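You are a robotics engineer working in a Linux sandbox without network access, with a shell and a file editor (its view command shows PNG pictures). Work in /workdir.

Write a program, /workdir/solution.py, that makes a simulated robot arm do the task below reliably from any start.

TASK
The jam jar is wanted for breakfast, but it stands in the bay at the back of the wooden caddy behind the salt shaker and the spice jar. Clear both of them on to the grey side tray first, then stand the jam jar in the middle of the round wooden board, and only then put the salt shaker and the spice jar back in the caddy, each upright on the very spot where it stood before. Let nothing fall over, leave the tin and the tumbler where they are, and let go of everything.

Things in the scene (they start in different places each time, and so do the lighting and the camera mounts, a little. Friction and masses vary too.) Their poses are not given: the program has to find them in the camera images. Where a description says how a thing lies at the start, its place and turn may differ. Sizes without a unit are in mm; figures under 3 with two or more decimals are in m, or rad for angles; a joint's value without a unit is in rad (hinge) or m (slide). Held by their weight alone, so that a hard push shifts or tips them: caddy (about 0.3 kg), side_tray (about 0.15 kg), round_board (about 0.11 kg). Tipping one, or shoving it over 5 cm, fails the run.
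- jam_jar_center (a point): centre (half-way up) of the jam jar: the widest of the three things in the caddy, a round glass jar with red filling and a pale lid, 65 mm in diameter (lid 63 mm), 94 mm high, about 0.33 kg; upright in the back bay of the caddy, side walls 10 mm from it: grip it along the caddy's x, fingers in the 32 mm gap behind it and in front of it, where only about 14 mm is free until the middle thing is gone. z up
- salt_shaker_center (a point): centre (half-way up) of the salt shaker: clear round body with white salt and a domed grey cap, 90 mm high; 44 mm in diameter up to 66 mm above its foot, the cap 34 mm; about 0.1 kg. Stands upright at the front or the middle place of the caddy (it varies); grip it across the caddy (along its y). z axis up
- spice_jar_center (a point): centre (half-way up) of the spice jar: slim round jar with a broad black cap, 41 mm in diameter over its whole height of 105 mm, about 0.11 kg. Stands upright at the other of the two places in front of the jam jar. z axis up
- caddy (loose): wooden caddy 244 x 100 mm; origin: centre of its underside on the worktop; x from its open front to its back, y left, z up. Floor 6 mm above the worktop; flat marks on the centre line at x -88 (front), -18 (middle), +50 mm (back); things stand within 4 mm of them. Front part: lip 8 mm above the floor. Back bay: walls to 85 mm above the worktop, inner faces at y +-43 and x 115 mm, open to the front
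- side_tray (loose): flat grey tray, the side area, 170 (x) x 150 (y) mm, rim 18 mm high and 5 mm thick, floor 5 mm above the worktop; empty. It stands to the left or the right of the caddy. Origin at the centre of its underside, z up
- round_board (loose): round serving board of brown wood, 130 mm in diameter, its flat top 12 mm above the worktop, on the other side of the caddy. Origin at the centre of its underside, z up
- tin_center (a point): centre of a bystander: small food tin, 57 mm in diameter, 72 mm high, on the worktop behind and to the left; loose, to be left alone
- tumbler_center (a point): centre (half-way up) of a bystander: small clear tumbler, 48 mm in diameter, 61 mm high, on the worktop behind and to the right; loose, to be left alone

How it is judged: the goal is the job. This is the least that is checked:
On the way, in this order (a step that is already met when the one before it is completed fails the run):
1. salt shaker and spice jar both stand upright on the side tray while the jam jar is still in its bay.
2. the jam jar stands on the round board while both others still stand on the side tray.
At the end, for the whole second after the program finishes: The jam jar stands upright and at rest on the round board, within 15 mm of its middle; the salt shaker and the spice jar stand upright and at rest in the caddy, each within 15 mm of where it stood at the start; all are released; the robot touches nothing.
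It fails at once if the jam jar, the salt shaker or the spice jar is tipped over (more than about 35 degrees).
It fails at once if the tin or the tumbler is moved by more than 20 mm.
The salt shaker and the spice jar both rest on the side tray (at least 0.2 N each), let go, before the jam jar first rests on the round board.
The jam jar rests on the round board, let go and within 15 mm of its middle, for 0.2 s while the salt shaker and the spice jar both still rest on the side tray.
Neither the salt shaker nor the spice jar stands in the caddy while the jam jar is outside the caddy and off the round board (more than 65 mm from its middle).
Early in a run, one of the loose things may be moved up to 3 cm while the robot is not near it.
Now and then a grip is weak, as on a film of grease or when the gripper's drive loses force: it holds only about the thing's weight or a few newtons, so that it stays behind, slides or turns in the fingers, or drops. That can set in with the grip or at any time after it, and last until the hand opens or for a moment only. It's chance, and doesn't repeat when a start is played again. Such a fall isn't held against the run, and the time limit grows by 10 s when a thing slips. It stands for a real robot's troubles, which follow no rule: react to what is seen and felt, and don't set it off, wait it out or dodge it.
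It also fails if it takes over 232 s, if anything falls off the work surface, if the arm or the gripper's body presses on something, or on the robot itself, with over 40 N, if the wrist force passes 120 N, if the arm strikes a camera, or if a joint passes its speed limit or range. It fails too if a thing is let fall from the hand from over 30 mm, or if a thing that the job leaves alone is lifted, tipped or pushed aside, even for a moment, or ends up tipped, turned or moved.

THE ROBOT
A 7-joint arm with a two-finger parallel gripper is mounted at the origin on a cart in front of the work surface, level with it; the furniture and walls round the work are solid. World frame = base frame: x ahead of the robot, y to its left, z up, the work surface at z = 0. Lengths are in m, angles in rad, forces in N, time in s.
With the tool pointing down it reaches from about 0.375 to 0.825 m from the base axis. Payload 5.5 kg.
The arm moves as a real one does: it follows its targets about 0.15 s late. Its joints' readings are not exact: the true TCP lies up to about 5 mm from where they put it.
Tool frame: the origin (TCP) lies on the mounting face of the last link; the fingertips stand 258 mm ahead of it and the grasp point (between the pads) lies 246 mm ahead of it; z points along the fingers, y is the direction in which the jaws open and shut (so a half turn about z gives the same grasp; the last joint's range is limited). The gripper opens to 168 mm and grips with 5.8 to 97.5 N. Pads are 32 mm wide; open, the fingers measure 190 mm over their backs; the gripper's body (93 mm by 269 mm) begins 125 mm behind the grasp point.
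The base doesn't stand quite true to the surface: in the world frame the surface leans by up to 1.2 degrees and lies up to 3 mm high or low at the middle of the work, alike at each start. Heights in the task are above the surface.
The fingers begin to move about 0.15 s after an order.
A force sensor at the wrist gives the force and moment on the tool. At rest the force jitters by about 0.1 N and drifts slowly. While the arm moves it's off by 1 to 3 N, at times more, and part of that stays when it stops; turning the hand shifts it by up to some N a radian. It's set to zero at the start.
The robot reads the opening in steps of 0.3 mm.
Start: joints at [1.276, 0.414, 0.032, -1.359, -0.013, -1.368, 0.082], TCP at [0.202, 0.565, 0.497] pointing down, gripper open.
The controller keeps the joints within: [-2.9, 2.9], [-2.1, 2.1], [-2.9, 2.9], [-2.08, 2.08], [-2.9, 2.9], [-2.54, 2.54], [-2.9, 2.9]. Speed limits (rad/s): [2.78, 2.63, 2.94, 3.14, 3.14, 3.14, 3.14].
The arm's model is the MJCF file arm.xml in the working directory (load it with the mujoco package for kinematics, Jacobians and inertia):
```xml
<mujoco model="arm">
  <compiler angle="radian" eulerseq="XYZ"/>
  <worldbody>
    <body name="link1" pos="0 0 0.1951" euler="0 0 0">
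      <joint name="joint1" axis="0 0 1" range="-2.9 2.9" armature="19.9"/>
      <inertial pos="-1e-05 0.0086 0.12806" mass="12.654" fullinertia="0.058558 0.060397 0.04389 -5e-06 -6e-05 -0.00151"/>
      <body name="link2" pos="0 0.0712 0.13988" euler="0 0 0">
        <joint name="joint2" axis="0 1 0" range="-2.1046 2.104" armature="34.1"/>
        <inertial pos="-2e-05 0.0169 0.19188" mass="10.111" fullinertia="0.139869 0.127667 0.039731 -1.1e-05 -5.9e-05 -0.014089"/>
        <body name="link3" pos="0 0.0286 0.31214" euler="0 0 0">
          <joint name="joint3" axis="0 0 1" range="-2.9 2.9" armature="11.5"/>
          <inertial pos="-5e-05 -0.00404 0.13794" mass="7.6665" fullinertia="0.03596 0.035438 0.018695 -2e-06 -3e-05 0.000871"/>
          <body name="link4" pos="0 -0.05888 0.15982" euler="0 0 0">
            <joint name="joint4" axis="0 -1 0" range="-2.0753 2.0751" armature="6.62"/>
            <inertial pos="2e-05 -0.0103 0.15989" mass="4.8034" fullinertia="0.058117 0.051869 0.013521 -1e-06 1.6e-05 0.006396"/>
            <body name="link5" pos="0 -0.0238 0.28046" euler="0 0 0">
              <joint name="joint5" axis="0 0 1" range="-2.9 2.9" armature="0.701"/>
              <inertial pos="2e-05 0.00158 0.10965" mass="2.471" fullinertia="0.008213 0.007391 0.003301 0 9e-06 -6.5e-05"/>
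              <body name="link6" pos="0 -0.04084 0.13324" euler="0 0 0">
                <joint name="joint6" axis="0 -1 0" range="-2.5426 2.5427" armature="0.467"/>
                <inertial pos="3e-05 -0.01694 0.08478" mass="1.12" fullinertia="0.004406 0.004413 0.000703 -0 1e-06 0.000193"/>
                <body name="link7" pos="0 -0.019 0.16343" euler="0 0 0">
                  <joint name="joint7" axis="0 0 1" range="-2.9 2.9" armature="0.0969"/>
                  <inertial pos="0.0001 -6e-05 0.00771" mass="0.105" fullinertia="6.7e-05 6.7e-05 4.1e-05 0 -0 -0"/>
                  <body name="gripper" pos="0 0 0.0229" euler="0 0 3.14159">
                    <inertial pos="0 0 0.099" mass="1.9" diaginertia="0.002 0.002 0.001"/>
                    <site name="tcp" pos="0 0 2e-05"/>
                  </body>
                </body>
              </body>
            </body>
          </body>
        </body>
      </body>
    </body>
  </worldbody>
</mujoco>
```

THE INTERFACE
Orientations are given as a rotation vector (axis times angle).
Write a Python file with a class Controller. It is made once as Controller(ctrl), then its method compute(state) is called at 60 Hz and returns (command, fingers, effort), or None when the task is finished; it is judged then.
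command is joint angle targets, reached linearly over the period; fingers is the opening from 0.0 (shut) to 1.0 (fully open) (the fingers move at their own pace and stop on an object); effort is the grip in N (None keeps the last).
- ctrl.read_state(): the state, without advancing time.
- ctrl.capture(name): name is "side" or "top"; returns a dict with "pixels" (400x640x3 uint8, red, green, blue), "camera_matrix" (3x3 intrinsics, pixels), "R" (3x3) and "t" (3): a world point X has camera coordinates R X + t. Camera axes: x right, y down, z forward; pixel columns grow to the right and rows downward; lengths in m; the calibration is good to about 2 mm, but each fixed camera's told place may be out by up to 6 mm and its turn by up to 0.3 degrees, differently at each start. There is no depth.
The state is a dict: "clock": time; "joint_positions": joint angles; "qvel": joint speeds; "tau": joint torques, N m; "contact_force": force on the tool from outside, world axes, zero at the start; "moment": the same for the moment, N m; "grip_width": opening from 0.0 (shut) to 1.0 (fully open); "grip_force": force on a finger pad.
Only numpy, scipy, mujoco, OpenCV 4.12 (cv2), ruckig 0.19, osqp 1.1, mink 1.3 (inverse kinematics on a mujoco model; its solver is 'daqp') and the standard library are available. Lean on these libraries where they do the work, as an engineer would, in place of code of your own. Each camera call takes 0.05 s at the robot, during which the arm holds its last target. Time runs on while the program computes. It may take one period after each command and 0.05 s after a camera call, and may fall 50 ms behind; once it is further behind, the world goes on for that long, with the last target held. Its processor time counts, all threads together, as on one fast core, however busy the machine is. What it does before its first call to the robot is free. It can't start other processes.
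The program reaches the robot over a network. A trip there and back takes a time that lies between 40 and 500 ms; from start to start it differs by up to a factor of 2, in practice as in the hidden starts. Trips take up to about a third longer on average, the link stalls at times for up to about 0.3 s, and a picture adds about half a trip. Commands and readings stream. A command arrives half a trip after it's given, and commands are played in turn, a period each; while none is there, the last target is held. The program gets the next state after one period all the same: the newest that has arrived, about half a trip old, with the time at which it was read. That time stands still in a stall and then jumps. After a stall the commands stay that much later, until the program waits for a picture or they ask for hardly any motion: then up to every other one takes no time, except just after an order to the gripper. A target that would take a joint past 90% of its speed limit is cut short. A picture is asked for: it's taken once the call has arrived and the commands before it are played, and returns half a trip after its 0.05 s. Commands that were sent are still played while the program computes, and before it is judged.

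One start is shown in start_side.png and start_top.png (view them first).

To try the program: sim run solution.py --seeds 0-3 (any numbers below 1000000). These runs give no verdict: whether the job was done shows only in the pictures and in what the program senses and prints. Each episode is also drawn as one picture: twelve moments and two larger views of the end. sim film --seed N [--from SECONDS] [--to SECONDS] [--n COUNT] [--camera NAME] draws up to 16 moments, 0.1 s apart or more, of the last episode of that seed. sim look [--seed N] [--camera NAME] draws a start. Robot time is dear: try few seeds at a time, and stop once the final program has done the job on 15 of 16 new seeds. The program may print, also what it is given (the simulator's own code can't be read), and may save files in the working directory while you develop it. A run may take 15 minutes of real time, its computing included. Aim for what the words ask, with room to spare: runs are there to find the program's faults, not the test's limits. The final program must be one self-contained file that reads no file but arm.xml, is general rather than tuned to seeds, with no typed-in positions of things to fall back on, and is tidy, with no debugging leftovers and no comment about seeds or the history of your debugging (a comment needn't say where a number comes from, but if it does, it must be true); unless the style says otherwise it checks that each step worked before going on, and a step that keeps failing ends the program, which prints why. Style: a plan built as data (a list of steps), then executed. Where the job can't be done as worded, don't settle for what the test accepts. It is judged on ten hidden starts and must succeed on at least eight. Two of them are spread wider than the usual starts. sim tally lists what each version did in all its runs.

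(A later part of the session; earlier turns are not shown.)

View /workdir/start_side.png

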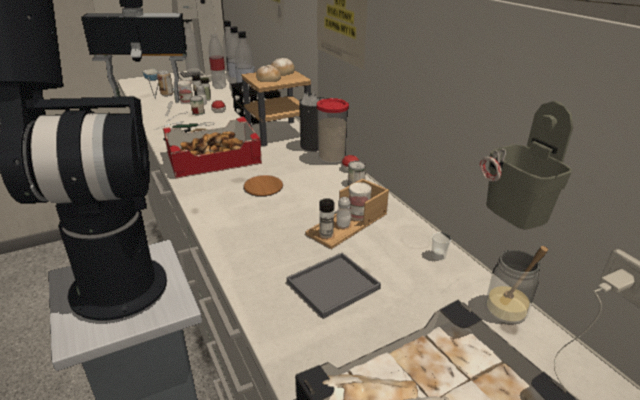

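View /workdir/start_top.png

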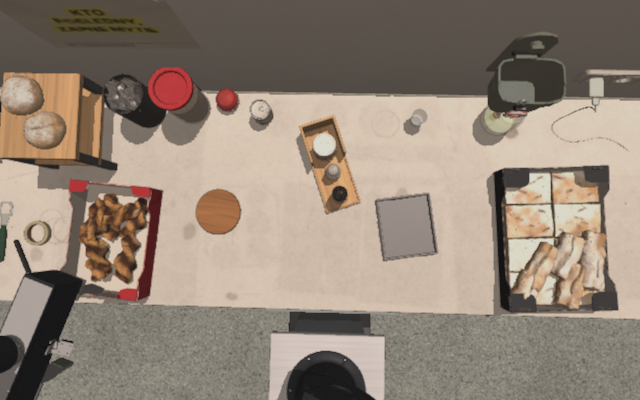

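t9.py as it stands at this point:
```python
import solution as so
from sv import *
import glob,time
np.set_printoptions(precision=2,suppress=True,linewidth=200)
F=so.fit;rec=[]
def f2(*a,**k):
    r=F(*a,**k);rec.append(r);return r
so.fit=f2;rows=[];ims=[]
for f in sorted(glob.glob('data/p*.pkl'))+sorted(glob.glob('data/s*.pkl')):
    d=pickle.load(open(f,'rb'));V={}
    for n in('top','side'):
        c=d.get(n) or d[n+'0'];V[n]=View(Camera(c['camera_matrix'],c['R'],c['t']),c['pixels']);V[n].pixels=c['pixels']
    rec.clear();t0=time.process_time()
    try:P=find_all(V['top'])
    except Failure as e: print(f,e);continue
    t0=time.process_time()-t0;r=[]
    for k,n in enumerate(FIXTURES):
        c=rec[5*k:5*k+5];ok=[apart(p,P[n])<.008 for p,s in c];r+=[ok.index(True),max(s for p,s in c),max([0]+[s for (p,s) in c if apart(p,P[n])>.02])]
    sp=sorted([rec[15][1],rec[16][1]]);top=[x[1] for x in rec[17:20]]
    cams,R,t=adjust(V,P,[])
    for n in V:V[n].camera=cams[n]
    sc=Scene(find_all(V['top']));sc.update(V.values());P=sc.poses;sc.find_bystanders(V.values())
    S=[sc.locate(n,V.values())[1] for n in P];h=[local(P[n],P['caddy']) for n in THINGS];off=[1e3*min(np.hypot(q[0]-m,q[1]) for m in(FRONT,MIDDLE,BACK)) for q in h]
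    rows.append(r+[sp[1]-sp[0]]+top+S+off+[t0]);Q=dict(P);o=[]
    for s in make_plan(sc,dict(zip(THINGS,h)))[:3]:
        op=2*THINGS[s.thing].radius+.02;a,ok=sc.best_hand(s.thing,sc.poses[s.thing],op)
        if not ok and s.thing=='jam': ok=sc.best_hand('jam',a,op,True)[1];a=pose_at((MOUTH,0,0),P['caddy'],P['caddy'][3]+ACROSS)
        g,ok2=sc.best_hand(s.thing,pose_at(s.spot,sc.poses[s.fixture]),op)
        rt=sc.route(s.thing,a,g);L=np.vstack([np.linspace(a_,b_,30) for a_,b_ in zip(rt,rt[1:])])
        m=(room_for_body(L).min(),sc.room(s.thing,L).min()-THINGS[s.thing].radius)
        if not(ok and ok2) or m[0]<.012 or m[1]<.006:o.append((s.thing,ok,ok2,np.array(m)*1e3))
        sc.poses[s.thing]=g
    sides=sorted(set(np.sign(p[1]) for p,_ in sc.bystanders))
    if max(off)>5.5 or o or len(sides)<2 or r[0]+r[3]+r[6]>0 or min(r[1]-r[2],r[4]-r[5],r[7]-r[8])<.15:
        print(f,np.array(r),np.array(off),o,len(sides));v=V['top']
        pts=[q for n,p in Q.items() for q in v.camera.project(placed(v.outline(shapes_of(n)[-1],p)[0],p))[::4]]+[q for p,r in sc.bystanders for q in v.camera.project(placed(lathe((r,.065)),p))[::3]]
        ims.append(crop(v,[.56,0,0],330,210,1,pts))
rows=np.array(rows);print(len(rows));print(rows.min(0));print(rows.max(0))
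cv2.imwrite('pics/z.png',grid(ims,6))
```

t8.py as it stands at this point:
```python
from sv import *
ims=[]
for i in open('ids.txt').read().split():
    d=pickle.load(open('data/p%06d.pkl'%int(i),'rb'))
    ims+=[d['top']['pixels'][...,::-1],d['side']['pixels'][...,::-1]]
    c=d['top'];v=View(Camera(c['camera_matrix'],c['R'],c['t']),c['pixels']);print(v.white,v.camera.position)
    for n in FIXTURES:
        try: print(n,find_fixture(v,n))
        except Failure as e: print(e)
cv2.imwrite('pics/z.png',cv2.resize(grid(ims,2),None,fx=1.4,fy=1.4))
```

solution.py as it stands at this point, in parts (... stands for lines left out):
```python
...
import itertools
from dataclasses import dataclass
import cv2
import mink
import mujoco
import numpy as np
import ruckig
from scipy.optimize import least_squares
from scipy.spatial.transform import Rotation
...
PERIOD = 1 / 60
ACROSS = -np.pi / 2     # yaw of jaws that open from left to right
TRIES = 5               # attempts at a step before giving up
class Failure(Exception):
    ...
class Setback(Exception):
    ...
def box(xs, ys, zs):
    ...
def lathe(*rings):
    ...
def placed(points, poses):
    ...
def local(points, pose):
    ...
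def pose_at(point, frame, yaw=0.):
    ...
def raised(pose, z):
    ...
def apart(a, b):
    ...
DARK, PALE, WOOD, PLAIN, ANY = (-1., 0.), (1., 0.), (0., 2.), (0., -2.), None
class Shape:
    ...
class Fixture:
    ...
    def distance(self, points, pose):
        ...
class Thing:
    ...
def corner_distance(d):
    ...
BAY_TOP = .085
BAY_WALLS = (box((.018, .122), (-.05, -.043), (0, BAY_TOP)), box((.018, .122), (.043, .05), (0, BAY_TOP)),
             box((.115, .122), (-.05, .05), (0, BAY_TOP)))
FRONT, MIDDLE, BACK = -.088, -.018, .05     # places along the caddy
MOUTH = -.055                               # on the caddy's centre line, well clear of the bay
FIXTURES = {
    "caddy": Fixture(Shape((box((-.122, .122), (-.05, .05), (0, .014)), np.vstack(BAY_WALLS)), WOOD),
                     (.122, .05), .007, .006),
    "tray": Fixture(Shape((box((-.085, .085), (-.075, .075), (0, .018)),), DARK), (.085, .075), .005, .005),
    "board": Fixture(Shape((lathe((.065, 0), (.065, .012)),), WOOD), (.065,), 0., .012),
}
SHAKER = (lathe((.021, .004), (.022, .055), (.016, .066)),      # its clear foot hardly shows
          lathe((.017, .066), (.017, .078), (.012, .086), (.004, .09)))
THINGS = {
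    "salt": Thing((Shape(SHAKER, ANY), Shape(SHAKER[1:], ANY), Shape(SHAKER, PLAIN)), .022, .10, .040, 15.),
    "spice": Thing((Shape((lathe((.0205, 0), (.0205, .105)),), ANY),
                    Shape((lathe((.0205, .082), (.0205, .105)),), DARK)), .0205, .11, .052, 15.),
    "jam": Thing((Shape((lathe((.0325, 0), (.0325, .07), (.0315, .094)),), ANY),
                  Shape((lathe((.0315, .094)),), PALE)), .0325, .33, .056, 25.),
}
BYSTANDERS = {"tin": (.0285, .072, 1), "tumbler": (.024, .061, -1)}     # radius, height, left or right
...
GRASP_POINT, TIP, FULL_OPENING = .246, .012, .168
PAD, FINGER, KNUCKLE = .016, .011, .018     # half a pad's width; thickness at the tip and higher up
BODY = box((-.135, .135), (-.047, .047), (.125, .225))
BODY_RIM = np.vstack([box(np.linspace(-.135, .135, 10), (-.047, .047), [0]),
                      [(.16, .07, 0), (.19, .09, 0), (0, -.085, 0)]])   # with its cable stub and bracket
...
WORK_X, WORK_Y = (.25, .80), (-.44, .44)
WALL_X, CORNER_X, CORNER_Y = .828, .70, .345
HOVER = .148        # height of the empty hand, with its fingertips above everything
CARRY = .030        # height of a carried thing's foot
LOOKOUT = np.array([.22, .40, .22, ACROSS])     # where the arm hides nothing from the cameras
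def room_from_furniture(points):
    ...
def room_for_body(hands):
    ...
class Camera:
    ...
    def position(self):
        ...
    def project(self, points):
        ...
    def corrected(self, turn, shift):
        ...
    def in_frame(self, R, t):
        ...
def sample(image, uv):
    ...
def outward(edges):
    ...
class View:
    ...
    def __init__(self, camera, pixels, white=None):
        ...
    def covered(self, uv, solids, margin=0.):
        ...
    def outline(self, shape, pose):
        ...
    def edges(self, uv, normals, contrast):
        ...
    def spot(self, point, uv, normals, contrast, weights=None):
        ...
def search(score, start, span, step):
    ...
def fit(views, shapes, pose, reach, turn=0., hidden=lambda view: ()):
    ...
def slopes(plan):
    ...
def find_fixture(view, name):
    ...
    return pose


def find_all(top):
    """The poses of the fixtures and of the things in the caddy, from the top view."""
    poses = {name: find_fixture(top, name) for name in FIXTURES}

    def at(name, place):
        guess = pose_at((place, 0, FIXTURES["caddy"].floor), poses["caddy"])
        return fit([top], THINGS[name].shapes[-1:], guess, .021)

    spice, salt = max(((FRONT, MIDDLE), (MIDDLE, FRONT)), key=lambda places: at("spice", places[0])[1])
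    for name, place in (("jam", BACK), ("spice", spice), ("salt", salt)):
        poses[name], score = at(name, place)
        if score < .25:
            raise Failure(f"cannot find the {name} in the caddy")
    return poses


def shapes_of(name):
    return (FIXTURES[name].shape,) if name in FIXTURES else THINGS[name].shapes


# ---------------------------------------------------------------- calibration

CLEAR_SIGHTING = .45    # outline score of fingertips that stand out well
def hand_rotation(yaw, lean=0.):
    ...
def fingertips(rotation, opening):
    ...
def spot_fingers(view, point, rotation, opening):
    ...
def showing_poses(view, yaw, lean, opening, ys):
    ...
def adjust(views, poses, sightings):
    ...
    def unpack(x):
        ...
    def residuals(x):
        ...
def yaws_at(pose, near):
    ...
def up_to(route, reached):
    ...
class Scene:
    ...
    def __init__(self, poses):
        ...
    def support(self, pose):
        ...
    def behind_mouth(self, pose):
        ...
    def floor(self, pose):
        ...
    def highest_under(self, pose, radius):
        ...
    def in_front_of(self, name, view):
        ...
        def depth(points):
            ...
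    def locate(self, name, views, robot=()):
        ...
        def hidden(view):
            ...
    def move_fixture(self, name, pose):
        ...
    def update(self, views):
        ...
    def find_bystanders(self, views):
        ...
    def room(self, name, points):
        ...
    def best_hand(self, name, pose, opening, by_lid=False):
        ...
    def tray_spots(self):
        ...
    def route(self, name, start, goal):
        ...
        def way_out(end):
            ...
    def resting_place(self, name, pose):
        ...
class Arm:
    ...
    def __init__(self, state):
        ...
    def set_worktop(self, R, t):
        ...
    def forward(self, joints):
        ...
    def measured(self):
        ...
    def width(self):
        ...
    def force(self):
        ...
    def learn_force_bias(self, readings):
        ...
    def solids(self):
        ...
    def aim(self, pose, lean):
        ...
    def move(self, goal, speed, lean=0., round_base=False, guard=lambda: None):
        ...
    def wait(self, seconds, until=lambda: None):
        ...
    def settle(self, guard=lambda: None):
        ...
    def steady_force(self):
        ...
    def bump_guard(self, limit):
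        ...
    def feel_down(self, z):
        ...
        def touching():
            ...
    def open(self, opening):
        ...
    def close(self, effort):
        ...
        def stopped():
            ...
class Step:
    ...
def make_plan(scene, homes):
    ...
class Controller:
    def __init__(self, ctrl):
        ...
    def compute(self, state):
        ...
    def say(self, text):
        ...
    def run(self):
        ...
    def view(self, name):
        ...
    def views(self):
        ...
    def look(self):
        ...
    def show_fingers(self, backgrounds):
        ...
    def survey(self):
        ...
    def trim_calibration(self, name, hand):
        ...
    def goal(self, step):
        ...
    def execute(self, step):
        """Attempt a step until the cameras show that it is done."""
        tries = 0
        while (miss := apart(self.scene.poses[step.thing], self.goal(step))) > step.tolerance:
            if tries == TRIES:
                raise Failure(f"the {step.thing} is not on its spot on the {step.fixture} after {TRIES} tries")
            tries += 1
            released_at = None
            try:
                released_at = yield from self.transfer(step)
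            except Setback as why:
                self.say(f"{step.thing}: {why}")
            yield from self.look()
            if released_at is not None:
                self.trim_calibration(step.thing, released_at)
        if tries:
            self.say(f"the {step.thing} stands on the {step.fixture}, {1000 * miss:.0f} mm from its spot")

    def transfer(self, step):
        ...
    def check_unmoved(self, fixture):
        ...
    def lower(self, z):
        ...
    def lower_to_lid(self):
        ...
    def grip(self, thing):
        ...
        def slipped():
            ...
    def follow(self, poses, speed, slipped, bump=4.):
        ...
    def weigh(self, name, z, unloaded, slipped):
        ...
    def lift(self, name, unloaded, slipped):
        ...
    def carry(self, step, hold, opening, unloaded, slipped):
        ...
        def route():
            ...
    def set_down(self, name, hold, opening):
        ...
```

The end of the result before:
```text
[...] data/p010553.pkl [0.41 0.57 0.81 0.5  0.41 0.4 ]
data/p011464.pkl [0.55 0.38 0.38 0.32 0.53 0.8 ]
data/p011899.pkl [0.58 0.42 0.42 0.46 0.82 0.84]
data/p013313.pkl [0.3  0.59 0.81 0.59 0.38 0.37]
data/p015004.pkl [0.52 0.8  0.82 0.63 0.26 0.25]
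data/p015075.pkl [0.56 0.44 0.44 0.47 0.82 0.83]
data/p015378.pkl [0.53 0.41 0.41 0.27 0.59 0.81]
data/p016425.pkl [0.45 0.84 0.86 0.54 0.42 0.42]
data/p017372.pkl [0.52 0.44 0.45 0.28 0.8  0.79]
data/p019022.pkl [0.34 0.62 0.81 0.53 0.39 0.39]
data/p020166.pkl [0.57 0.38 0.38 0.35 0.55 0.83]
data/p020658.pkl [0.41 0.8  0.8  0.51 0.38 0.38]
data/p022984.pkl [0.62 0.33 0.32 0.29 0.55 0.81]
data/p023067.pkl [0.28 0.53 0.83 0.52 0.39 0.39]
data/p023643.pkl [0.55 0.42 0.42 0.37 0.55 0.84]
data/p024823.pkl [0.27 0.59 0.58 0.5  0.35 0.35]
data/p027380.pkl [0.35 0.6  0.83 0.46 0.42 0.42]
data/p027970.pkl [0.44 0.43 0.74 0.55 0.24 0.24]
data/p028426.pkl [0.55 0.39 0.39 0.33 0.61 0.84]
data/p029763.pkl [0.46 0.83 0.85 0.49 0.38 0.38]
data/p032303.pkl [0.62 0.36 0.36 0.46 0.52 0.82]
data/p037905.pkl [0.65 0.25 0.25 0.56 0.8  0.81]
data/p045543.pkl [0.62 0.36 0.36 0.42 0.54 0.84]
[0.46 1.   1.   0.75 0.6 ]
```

```bash
cd /workdir; python - <<'E'
s=open('solution.py').read()
i=s.index("    def at(name, place):");j=s.index("def shapes_of")
s=s[:i]+'''    def mark(place):
        return pose_at((place, 0, FIXTURES["caddy"].floor), poses["caddy"])

    def cap_brightness(place):
        cap = placed(lathe((.005, .095), (.012, .095)), mark(place))
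        return sample(top.channels, top.camera.project(cap))[:, 0].mean()

    spice, salt = sorted((FRONT, MIDDLE), key=cap_brightness)
    for name, place, reach in (("jam", BACK, .03), ("spice", spice, .018), ("salt", salt, .018)):
        poses[name], score = fit([top], THINGS[name].shapes[-1:], mark(place), reach)
        if score < .25:
            raise Failure(f"cannot find the {name} in the caddy")
    return poses


'''+s[j:]
open('solution.py','w').write(s)
E
sed -i 's/sp=sorted(\[rec\[15\]\[1\],rec\[16\]\[1\]\]);top=\[x\[1\] for x in rec\[17:20\]\]/sp=[0,0];top=[x[1] for x in rec[15:18]]/' t9.py; python t9.py | tail -3; for s in 203 204 206; do sim run solution.py --seeds $s > o$s.txt & done; wait; cat o203.txt o204.txt o206.txt | sed 's/ stands on the/:/; s/ from its spot//'
```

```text
139
[0.   0.54 0.15 0.   0.47 0.23 0.   0.5  0.17 0.   0.48 0.41 0.37 0.51 0.51 0.44 0.49 0.59 0.46 0.33 0.33 0.   0.35]
[ 0.    0.67  0.47  0.    0.71  0.45  0.    0.7   0.33  0.    0.78  0.7   0.6   0.66  0.73  0.65  0.71  0.76  0.61  4.73  7.34 23.33  0.6 ]
seed 203: ran (152.87 s, 3.8 s of it while the program computed)
  peaks (forces smoothed over 0.04 s; joint_speed as a share of its limit): {'wrist_N': 17.57, 'joint_speed': 0.52}
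  printed:
      43.8 s  the spice: tray, 1 mm
      69.6 s  the salt: tray, 2 mm
      99.1 s  the jam: board, 3 mm
     125.2 s  the salt: caddy, 1 mm
     151.0 s  the spice: caddy, 1 mm
     151.0 s  done
seed 203 drawn, picture: /workdir/pics/film_178_203.png
1 run
seed 204: ran (158.4 s, 2.95 s of it while the program computed)
  peaks (forces smoothed over 0.04 s; joint_speed as a share of its limit): {'wrist_N': 27.44, 'joint_speed': 0.45}
  printed:
      44.8 s  the spice: tray, 2 mm
      71.4 s  the salt: tray, 3 mm
     103.7 s  the jam: board, 5 mm
     131.1 s  the salt: caddy, 1 mm
     156.8 s  the spice: caddy, 1 mm
     156.8 s  done
seed 204 drawn, picture: /workdir/pics/film_179_204.png
1 run
seed 206: ran (158.88 s, 6.17 s of it while the program computed)
  peaks (forces smoothed over 0.04 s; joint_speed as a share of its limit): {'wrist_N': 18.22, 'joint_speed': 0.45}
  printed:
      44.8 s  the spice: tray, 3 mm
      72.1 s  the salt: tray, 2 mm
     103.1 s  the jam: board, 0 mm
     130.3 s  the salt: caddy, 1 mm
     157.0 s  the spice: caddy, 0 mm
     157.0 s  done
seed 206 drawn, picture: /workdir/pics/film_177_206.png
1 run
```

View /workdir/pics/film_177_206.png

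```bash
cd /workdir; md5sum solution.py; sim run solution.py --seeds 500-507 > f2.txt; cat > sm.sh <<'E'
sed 's/ stands on the/:/; s/ from its spot//; s/peaks (.*limit)://; s/ of it while the program computed//' $1 | grep -v -e printed -e drawn | tr -s ' ' | tr '\n' '|' | sed 's/|seed/\nseed/g'; echo
E
bash sm.sh f2.txt
```

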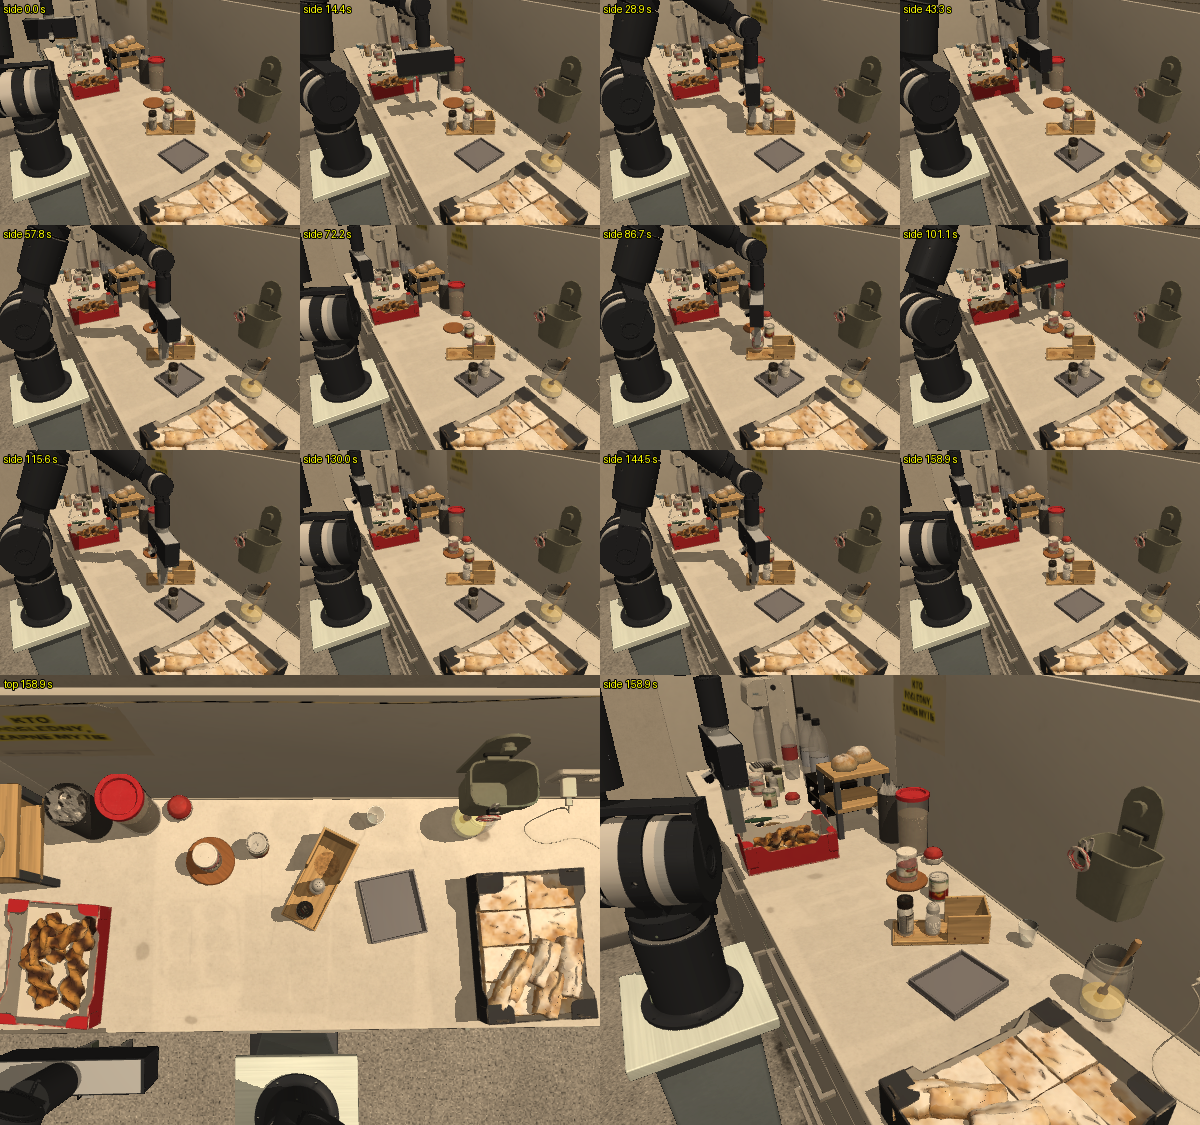

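```text
935356cf034ed58a102096ad162726a2  solution.py
seed 500: ran (170.21 s, 7.76 s)| {'wrist_N': 23.56, 'joint_speed': 0.46}| 41.6 s the spice: tray, 1 mm| 67.1 s the salt: tray, 5 mm| 67.1 s there is no room to grip the jam lengthwise: drawing it forward by its lid| 115.0 s the jam: board, 3 mm| 142.6 s the salt: caddy, 1 mm| 168.1 s the spice: caddy, 1 mm| 168.1 s done
seed 501: ran (153.0 s, 6.29 s)| {'wrist_N': 23.84, 'joint_speed': 0.51}| 43.5 s the salt: tray, 2 mm| 70.1 s the spice: tray, 3 mm| 97.9 s the jam: board, 1 mm| 125.0 s the spice: caddy, 2 mm| 151.2 s the salt: caddy, 2 mm| 151.2 s done
seed 502: ran (165.28 s, 2.52 s)| {'wrist_N': 14.86, 'joint_speed': 0.45}| 43.1 s the spice: tray, 4 mm| 67.9 s the salt: tray, 2 mm| 67.9 s there is no room to grip the jam lengthwise: drawing it forward by its lid| 112.8 s the jam: board, 1 mm| 138.5 s the salt: caddy, 1 mm| 163.8 s the spice: caddy, 1 mm| 163.8 s done
seed 503: ran (146.47 s, 3.12 s)| {'wrist_N': 17.45, 'joint_speed': 0.54}| 39.8 s the salt: tray, 3 mm| 64.9 s the spice: tray, 3 mm| 94.1 s the jam: board, 4 mm| 119.7 s the spice: caddy, 1 mm| 145.0 s the salt: caddy, 3 mm| 145.0 s done
seed 504: ran (168.32 s, 1.9 s)| {'wrist_N': 15.48, 'joint_speed': 0.45}| 40.4 s the spice: tray, 2 mm| 65.6 s the salt: tray, 5 mm| 111.3 s the jam: board, 3 mm| 139.8 s the salt: caddy, 3 mm| 166.8 s the spice: caddy, 2 mm| 166.8 s done
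seed 505: ran (149.4 s, 4.65 s)| {'wrist_N': 29.36, 'joint_speed': 0.48}| 43.0 s the spice: tray, 3 mm| 68.1 s the salt: tray, 2 mm| 98.2 s the jam: board, 3 mm| 123.4 s the salt: caddy, 1 mm| 147.9 s the spice: caddy, 2 mm| 147.9 s done
seed 506: ran (161.92 s, 1.58 s)| {'wrist_N': 21.3, 'joint_speed': 0.46}| 43.7 s the salt: tray, 2 mm| 69.0 s the spice: tray, 5 mm| 75.2 s jam: the grip gave way; setting it down| 109.9 s the jam: board, 1 mm| 135.5 s the spice: caddy, 1 mm| 160.4 s the salt: caddy, 0 mm| 160.4 s done
seed 507: ran (150.89 s, 1.89 s)| {'wrist_N': 19.48, 'joint_speed': 0.46}| 40.4 s the spice: tray, 1 mm| 65.3 s the salt: tray, 2 mm| 95.4 s the jam: board, 4 mm| 122.5 s the salt: caddy, 2 mm| 149.4 s the spice: caddy, 1 mm| 149.4 s done|8 run|
```

```bash
cd /workdir; python mkdev.py; for s in 504 506; do sim run dev.py --seeds $s > o$s.txt & done; wait; cat o504.txt o506.txt | grep -v -e 'stands on'; cat > t11.py <<'E'
import pickle,glob,numpy as np,itertools
for f in sorted(glob.glob('data/r*.pkl')):
    log=pickle.load(open(f,'rb'))[0]
    for k,g in itertools.groupby(log,lambda e:'lift' in e[3] or 'carry' in e[3]):
        g=list(g)
        if k and g[0][0]['grip_width']>.33 and g[0][1][2]<.09: print(f,'%.0f'%g[0][0]['clock'],'yaw %.1f'%g[0][1][3],[w for w,_ in itertools.groupby(round(e[0]['grip_width']*168,1) for e in g)],g[0][4].round(1))
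E
python t11.py
```

```text
seed 504: ran (166.31 s, 2.06 s of it while the program computed)
  peaks (forces smoothed over 0.04 s; joint_speed as a share of its limit): {'wrist_N': 15.62, 'joint_speed': 0.45}
  printed:
       fingers [0.52 0.18 0.16] [-1.17 -1.5 ] 0.64
       fingers [0.54 0.02 0.16] [-0.33 -1.17] 0.62
       fingers [ 0.48 -0.18  0.16] [ 0.17 -0.92] 0.65
       fingers [ 0.48 -0.14  0.16] [ 0.08 -0.83] 0.71
       fingers [ 0.54 -0.08  0.16] [ 0.33 -0.33] 0.72
       locate board 1 0 0.64 True [-21.7   5.7   0.    0. ]
       locate board 2 0 0.55 True [-21.3   5.3   0.    0. ]
       felt True 2.7 mm
       seen-hand spice [0.3 2. ] at [ 0.62  0.39  0.06 -1.57]
       felt True 2.5 mm
       locate salt 2 0 0.48 False [-4.  2.  0.  0.]
       seen-hand salt [-4.  2.] at [ 0.57  0.32  0.05 -1.57]
       felt True -0.8 mm
       locate jam 2 0 0.53 False [-6.7 -5.7  0.   0. ]
       seen-hand jam [-6.3 -5.3] at [ 0.46 -0.3   0.07 -1.57]
       seen-hand jam [-0.7 -3.3] at [ 0.46 -0.3   0.08 -1.57]
       felt True -2.1 mm
       seen-hand salt [ 3.  -0.7] at [ 0.59 -0.1   0.04 -1.9 ]
       felt True -2.4 mm
       seen-hand spice [-1.5  0.7] at [ 0.52 -0.08  0.06 -1.9 ]
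     164.5 s  done
       worktop [ 0.08 -0.    0.  ] -4.3
        data/r006724.pkl [0.03, -1.15, -0.88, 0.05, -0.8, -0.93, -0.06, -3.39, -3.13, 0.15, -3.26, -0.11, -1.04, -0.79, 0.22, -0.91, -0.87]
seed 504 drawn, picture: /workdir/pics/film_188_504.png
1 run
seed 506: ran (150.72 s, 1.93 s of it while the program computed)
  peaks (forces smoothed over 0.04 s; joint_speed as a share of its limit): {'wrist_N': 20.96, 'joint_speed': 0.46}
  printed:
       fingers [0.54 0.14 0.16] [-1.    0.75] 0.62
       fingers [0.48 0.08 0.16] [-0.67  0.5 ] 0.63
       fingers [ 0.54 -0.26  0.16] [0.17 1.17] 0.6
       fingers [ 0.54 -0.12  0.16] [ 1.5  -4.67] 0.42
       fingers [ 0.44 -0.12  0.16] [ 0.83 -8.92] 0.36
       fingers [0.5  0.12 0.16] [ 1.92 -4.75] 0.62
       locate board 1 0 0.67 True [24. -7.  0.  0.]
       locate board 2 0 0.59 True [24.  -6.7  0.   0. ]
       felt True 0.3 mm
       seen-hand salt [-0.3  2. ] at [ 0.46 -0.18  0.05 -1.57]
       felt True 0.2 mm
       locate spice 2 0 0.58 False [-1.7 -4.3  0.   0. ]
       seen-hand spice [-1.3 -4.3] at [ 0.54 -0.19  0.06 -1.57]
       felt True -0.6 mm
       seen-hand jam [-0.7 -0.7] at [ 0.6   0.27  0.07 -1.57]
       felt True -0.4 mm
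       seen-hand spice [ 1. -1.] at [ 0.57 -0.03  0.06 -1.81]
       felt True -0.3 mm
       seen-hand salt [0.1 1.3] at [ 0.5  -0.01  0.05 -1.81]
     148.8 s  done
       worktop [ 0.51 -0.1   0.  ] -6.8
        data/r021499.pkl [-0.09, -1.05, -1.12, -0.09, -1.0, -1.08, 0.19, -2.7, -2.83, 0.06, -0.91, -0.97, 0.06, -1.06, -1.34]
seed 506 drawn, picture: /workdir/pics/film_189_506.png
1 run
data/r004883.pkl 90 yaw -1.4 [62.8] [-0.   0.1  0. ]
data/r006659.pkl 92 yaw -1.9 [62.6] [-0.1  0.3  0.2]
data/r006724.pkl 71 yaw -3.5 [63.1] [0.2 0.3 5.4]
data/r006724.pkl 100 yaw -1.6 [63.1] [0.1 0.4 8. ]
data/r007417.pkl 95 yaw -1.4 [63.7] [ 0.2 -0.1  0.9]
data/r008566.pkl 74 yaw -2.9 [63.7, 62.6] [ 0.3 -1.6  7.6]
data/r008566.pkl 86 yaw -2.9 [62.6] [-0.6  0.4  9.5]
data/r012122.pkl 90 yaw -1.8 [63.1] [-0.2  0.4  7.5]
data/r014639.pkl 71 yaw -3.3 [63.4] [ 0.4 -0.2  7.5]
data/r015134.pkl 68 yaw -3.0 [63.1] [-0.2 -0.3  7.6]
data/r018995.pkl 93 yaw -1.8 [63.7, 63.4, 62.6] [-0.   0.1  0.9]
data/r021147.pkl 69 yaw -3.3 [62.8] [-0.4  0.   7.7]
data/r021162.pkl 75 yaw -3.5 [63.4] [-0.2 -0.3  6.7]
data/r021499.pkl 75 yaw -3.4 [63.7] [-0.1 -1.5  5.4]
data/r023643.pkl 90 yaw -2.2 [63.7] [-0.2  0.2  0.6]
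data/r024933.pkl 68 yaw -3.1 [63.4] [-0.   0.9  6.3]
data/r025655.pkl 86 yaw -1.7 [63.4] [-0.5 -0.9  6.9]
data/r027370.pkl 96 yaw -1.2 [62.8] [ 0.1 -0.3  5.5]
data/r028397.pkl 68 yaw -3.0 [63.1] [ 0.  -0.5  7.8]
data/r033851.pkl 77 yaw -3.2 [63.4] [-0.5  0.2  5.7]
```

```bash
cd /workdir; md5sum solution.py; sim run solution.py --seeds 508-515 > f3.txt; bash sm.sh f3.txt; python - <<'E'
import re,cv2,numpy as np
fs=re.findall(r'picture: (\S+)',open('f2.txt').read()+open('f3.txt').read())
ims=[]
for f in fs:
    im=cv2.imread(f);a=im[770:1040,130:470];b=im[830:1100,830:1130]
    t=np.hstack([a,b]);cv2.putText(t,f.split('_')[-1][:3],(5,262),0,.7,(0,0,255),2);ims.append(t)
ims+=[ims[0]*0]*(-len(ims)%3)
cv2.imwrite('pics/z.png',np.vstack([np.hstack(ims[i:i+3]) for i in range(0,len(ims),3)]))
E
```

View /workdir/pics/z.png

```text
935356cf034ed58a102096ad162726a2  solution.py
seed 508: ran (145.97 s, 2.02 s)| {'wrist_N': 15.78, 'joint_speed': 0.49}| 41.7 s the salt: tray, 3 mm| 65.8 s the spice: tray, 3 mm| 94.3 s the jam: board, 2 mm| 119.4 s the spice: caddy, 1 mm| 144.5 s the salt: caddy, 1 mm| 144.5 s done
seed 509: ran (158.6 s, 4.42 s)| {'wrist_N': 23.43, 'joint_speed': 0.45}| 44.5 s the spice: tray, 2 mm| 72.4 s the salt: tray, 4 mm| 103.1 s the jam: board, 0 mm| 130.8 s the salt: caddy, 1 mm| 157.1 s the spice: caddy, 1 mm| 157.1 s done
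seed 510: ran (158.54 s, 3.57 s)| {'wrist_N': 20.7, 'joint_speed': 0.51}| 48.5 s the spice: tray, 8 mm| 75.2 s the salt: tray, 3 mm| 104.0 s the jam: board, 2 mm| 130.9 s the salt: caddy, 0 mm| 156.8 s the spice: caddy, 3 mm| 156.8 s done
seed 511: ran (155.89 s, 2.28 s)| {'wrist_N': 23.1, 'joint_speed': 0.48}| 43.1 s the spice: tray, 3 mm| 70.2 s the salt: tray, 2 mm| 100.3 s the jam: board, 0 mm| 128.3 s the salt: caddy, 2 mm| 154.4 s the spice: caddy, 1 mm| 154.4 s done
seed 512: ran (147.58 s, 2.13 s)| {'wrist_N': 24.0, 'joint_speed': 0.51}| 40.0 s the salt: tray, 3 mm| 64.5 s the spice: tray, 1 mm| 95.6 s the jam: board, 4 mm| 121.0 s the spice: caddy, 1 mm| 146.0 s the salt: caddy, 1 mm| 146.0 s done
seed 513: ran (158.17 s, 3.86 s)| {'wrist_N': 21.82, 'joint_speed': 0.51}| 43.1 s the salt: tray, 3 mm| 67.6 s the spice: tray, 3 mm| 73.7 s jam: the grip gave way; setting it down| 106.0 s the jam: board, 1 mm| 131.2 s the spice: caddy, 1 mm| 156.7 s the salt: caddy, 1 mm| 156.7 s done
seed 514: ran (175.94 s, 2.84 s)| {'wrist_N': 25.36, 'joint_speed': 0.54}| 44.4 s the spice: tray, 2 mm| 71.5 s the salt: tray, 3 mm| 71.5 s there is no room to grip the jam lengthwise: drawing it forward by its lid| 119.0 s the jam: board, 1 mm| 147.2 s the salt: caddy, 0 mm| 174.4 s the spice: caddy, 1 mm| 174.4 s done
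seed 515: ran (161.18 s, 8.25 s)| {'wrist_N': 23.29, 'joint_speed': 0.55}| 44.8 s the spice: tray, 2 mm| 71.5 s the salt: tray, 4 mm| 101.5 s the jam: board, 3 mm| 130.1 s the salt: caddy, 2 mm| 159.0 s the spice: caddy, 1 mm| 159.0 s done|8 run|
```

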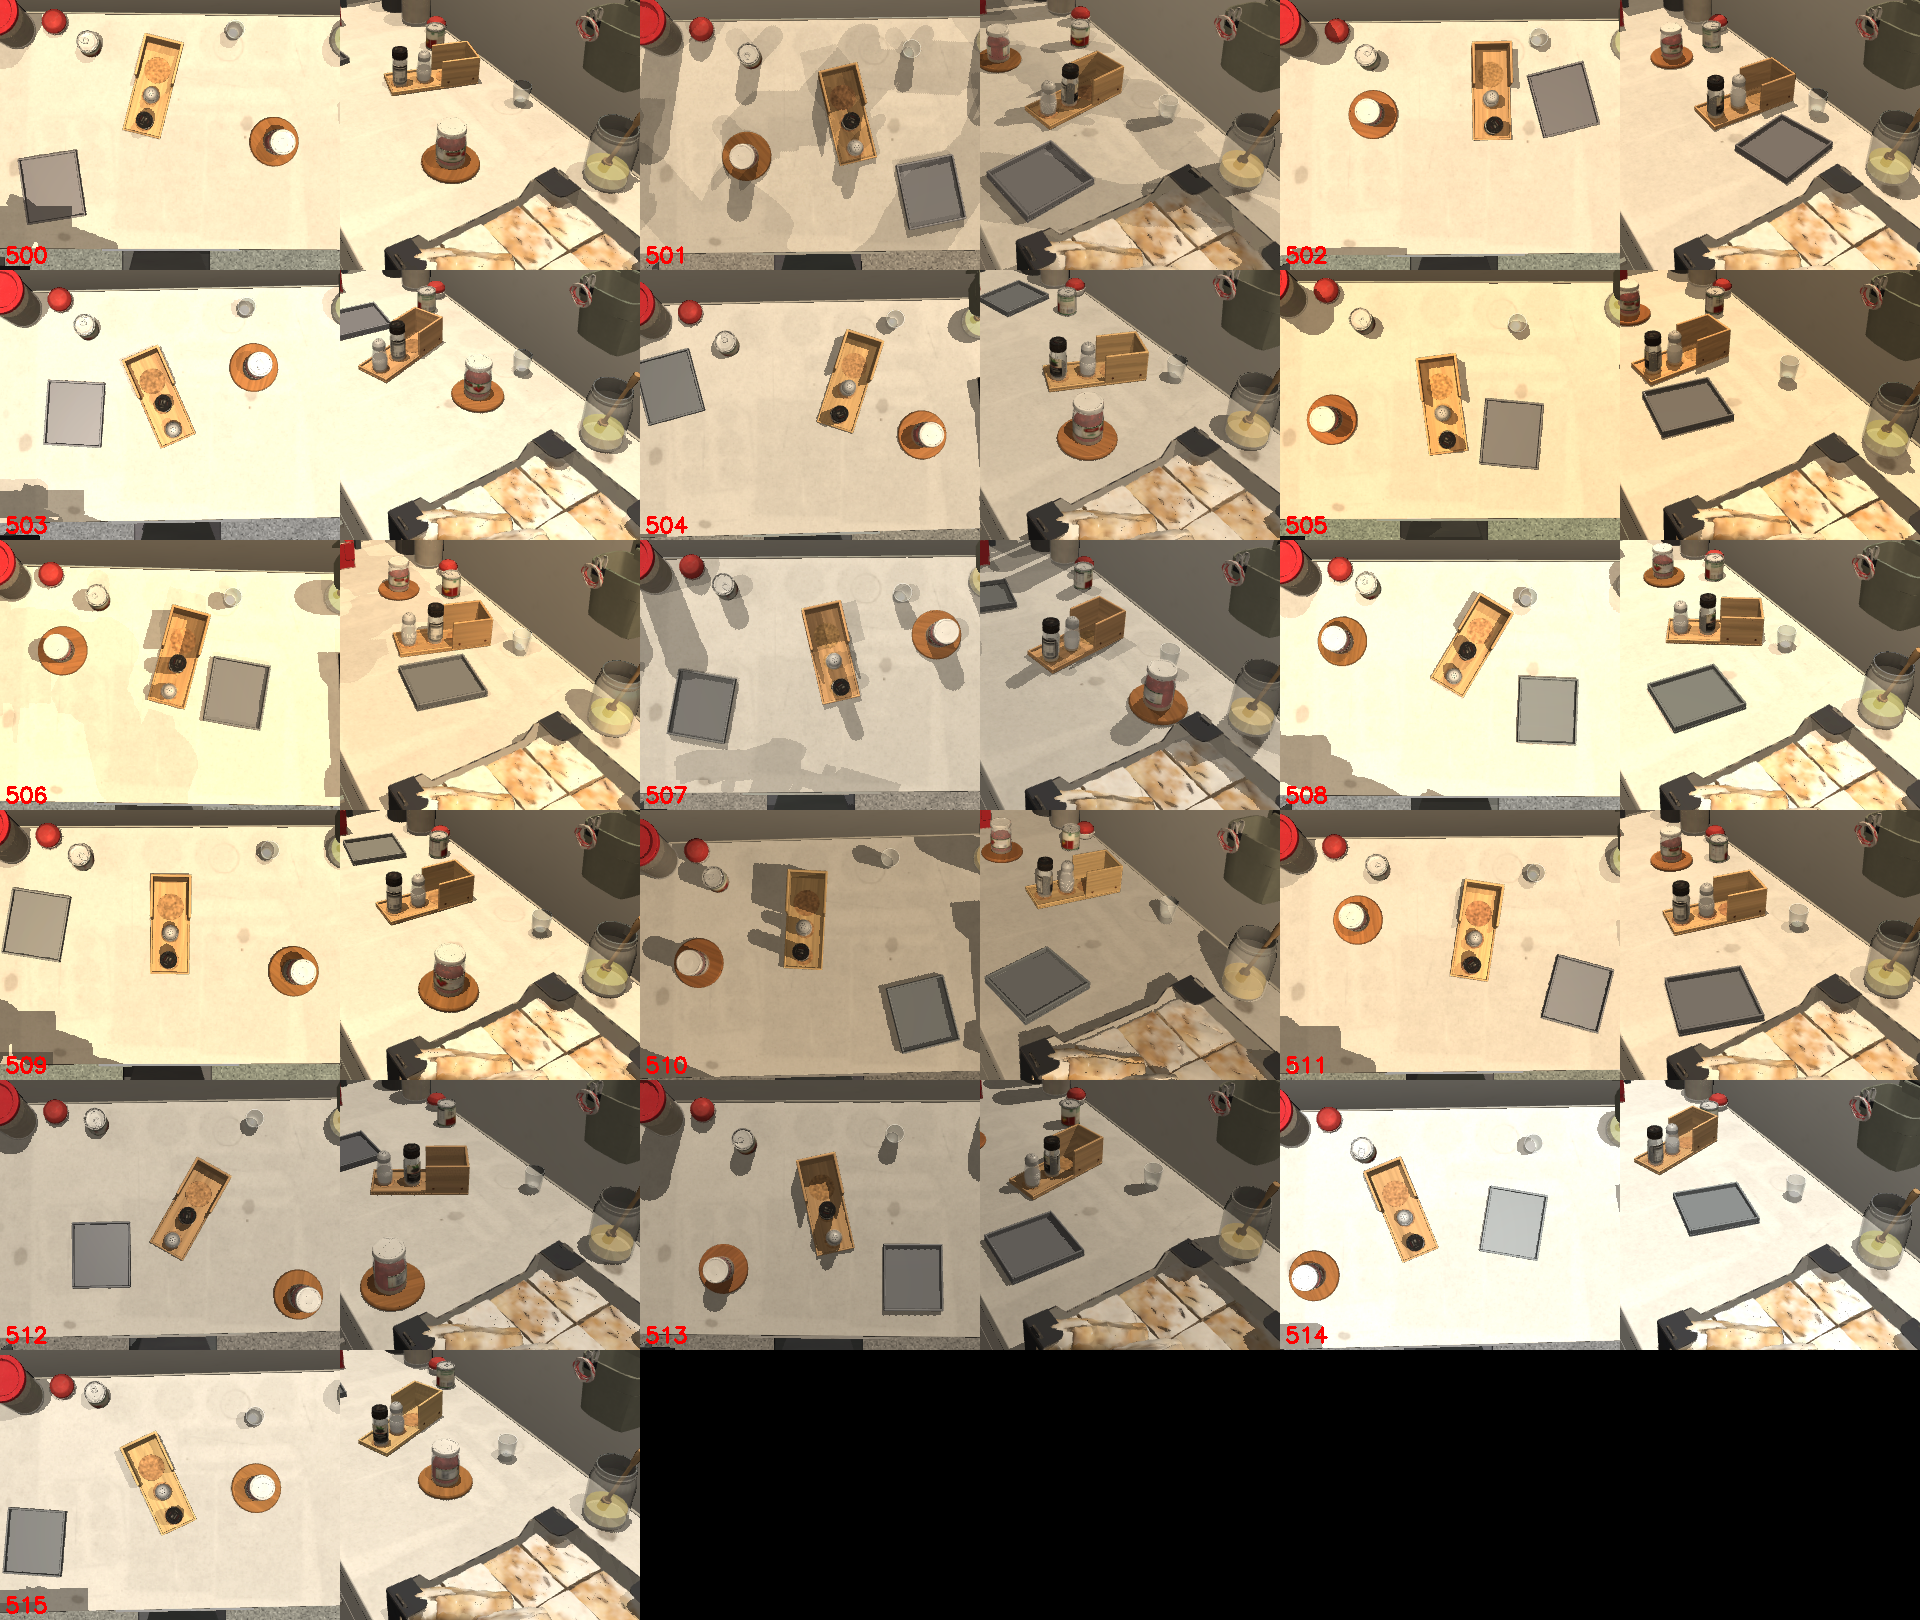

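```bash
cd /workdir; sim tally | tail -25; md5sum solution.py; grep -n -i -E 'seed|debug|pickle|open\(.*[\"'"'"']|^import|^from' solution.py; sed -n 1,10p solution.py
```

```text
versions 1-4: 21 runs
version 5, dev.py: 2 runs, on seeds 1,4; peak wrist force 35 N, highest fall 0 mm, largest shift of a thing to be left alone 15 mm
version 6, dev.py: 2 runs, on seeds 1,4; peak wrist force 10 N, highest fall 0 mm, largest shift of a thing to be left alone 24 mm
version 7, dev.py: 2 runs, on seeds 1,4; peak wrist force 18 N, highest fall 0 mm, largest shift of a thing to be left alone 225 mm
version 8, dev.py: 2 runs, on seeds 1,4; peak wrist force 19 N, highest fall 0 mm, largest shift of a thing to be left alone 4 mm
version 9, dev.py: 4 runs, on seeds 8-11; peak wrist force 18 N, highest fall 0 mm, largest shift of a thing to be left alone 3 mm
version 10, dev.py: 2 runs, on seeds 2-3; peak wrist force 58 N, highest fall 12 mm, largest shift of a thing to be left alone 136 mm
version 11, dev.py: 6 runs, on seeds 12-17; peak wrist force 22 N, highest fall 0 mm, largest shift of a thing to be left alone 3 mm
version 12, grab.py: 123 runs, on seeds 100-139,203-204,206,300-379; peak wrist force 0 N, highest fall 0 mm, largest shift of a thing to be left alone 0 mm
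version 13, dev.py: 4 runs, on seeds 100,106,111,139; peak wrist force 25 N, highest fall 0 mm, largest shift of a thing to be left alone 3 mm
version 14, solution.py: 8 runs, on seeds 200-207; peak wrist force 27 N, highest fall 0 mm, largest shift of a thing to be left alone 2 mm
version 15, solution.py as it stands: 19 runs, on seeds 203-204,206,500-515; peak wrist force 29 N, highest fall 0 mm, largest shift of a thing to be left alone 4 mm
version 16, dev.py: 2 runs, on seeds 504,506; peak wrist force 21 N, highest fall 0 mm, largest shift of a thing to be left alone 3 mm
935356cf034ed58a102096ad162726a2  solution.py
10:import itertools
11:from dataclasses import dataclass
13:import cv2
14:import mink
15:import mujoco
16:import numpy as np
17:import ruckig
18:from scipy.optimize import least_squares
19:from scipy.spatial.transform import Rotation
"""Fetch the jam jar from the back of the caddy and put the two things in front of it back.

The program first calibrates both cameras against its own fingertips, then builds a plan (a list
of Step) and executes it, looking after every step whether it worked. Things are carried just
clear of the rims, so one that slips comes down upright and can be gripped again.

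Lengths are in m. Positions are in the worktop's frame, and a pose is (x, y, z, yaw). The hand's
pose is that of its grasp point, and its yaw is the direction in which the jaws open.
"""
import itertools
```

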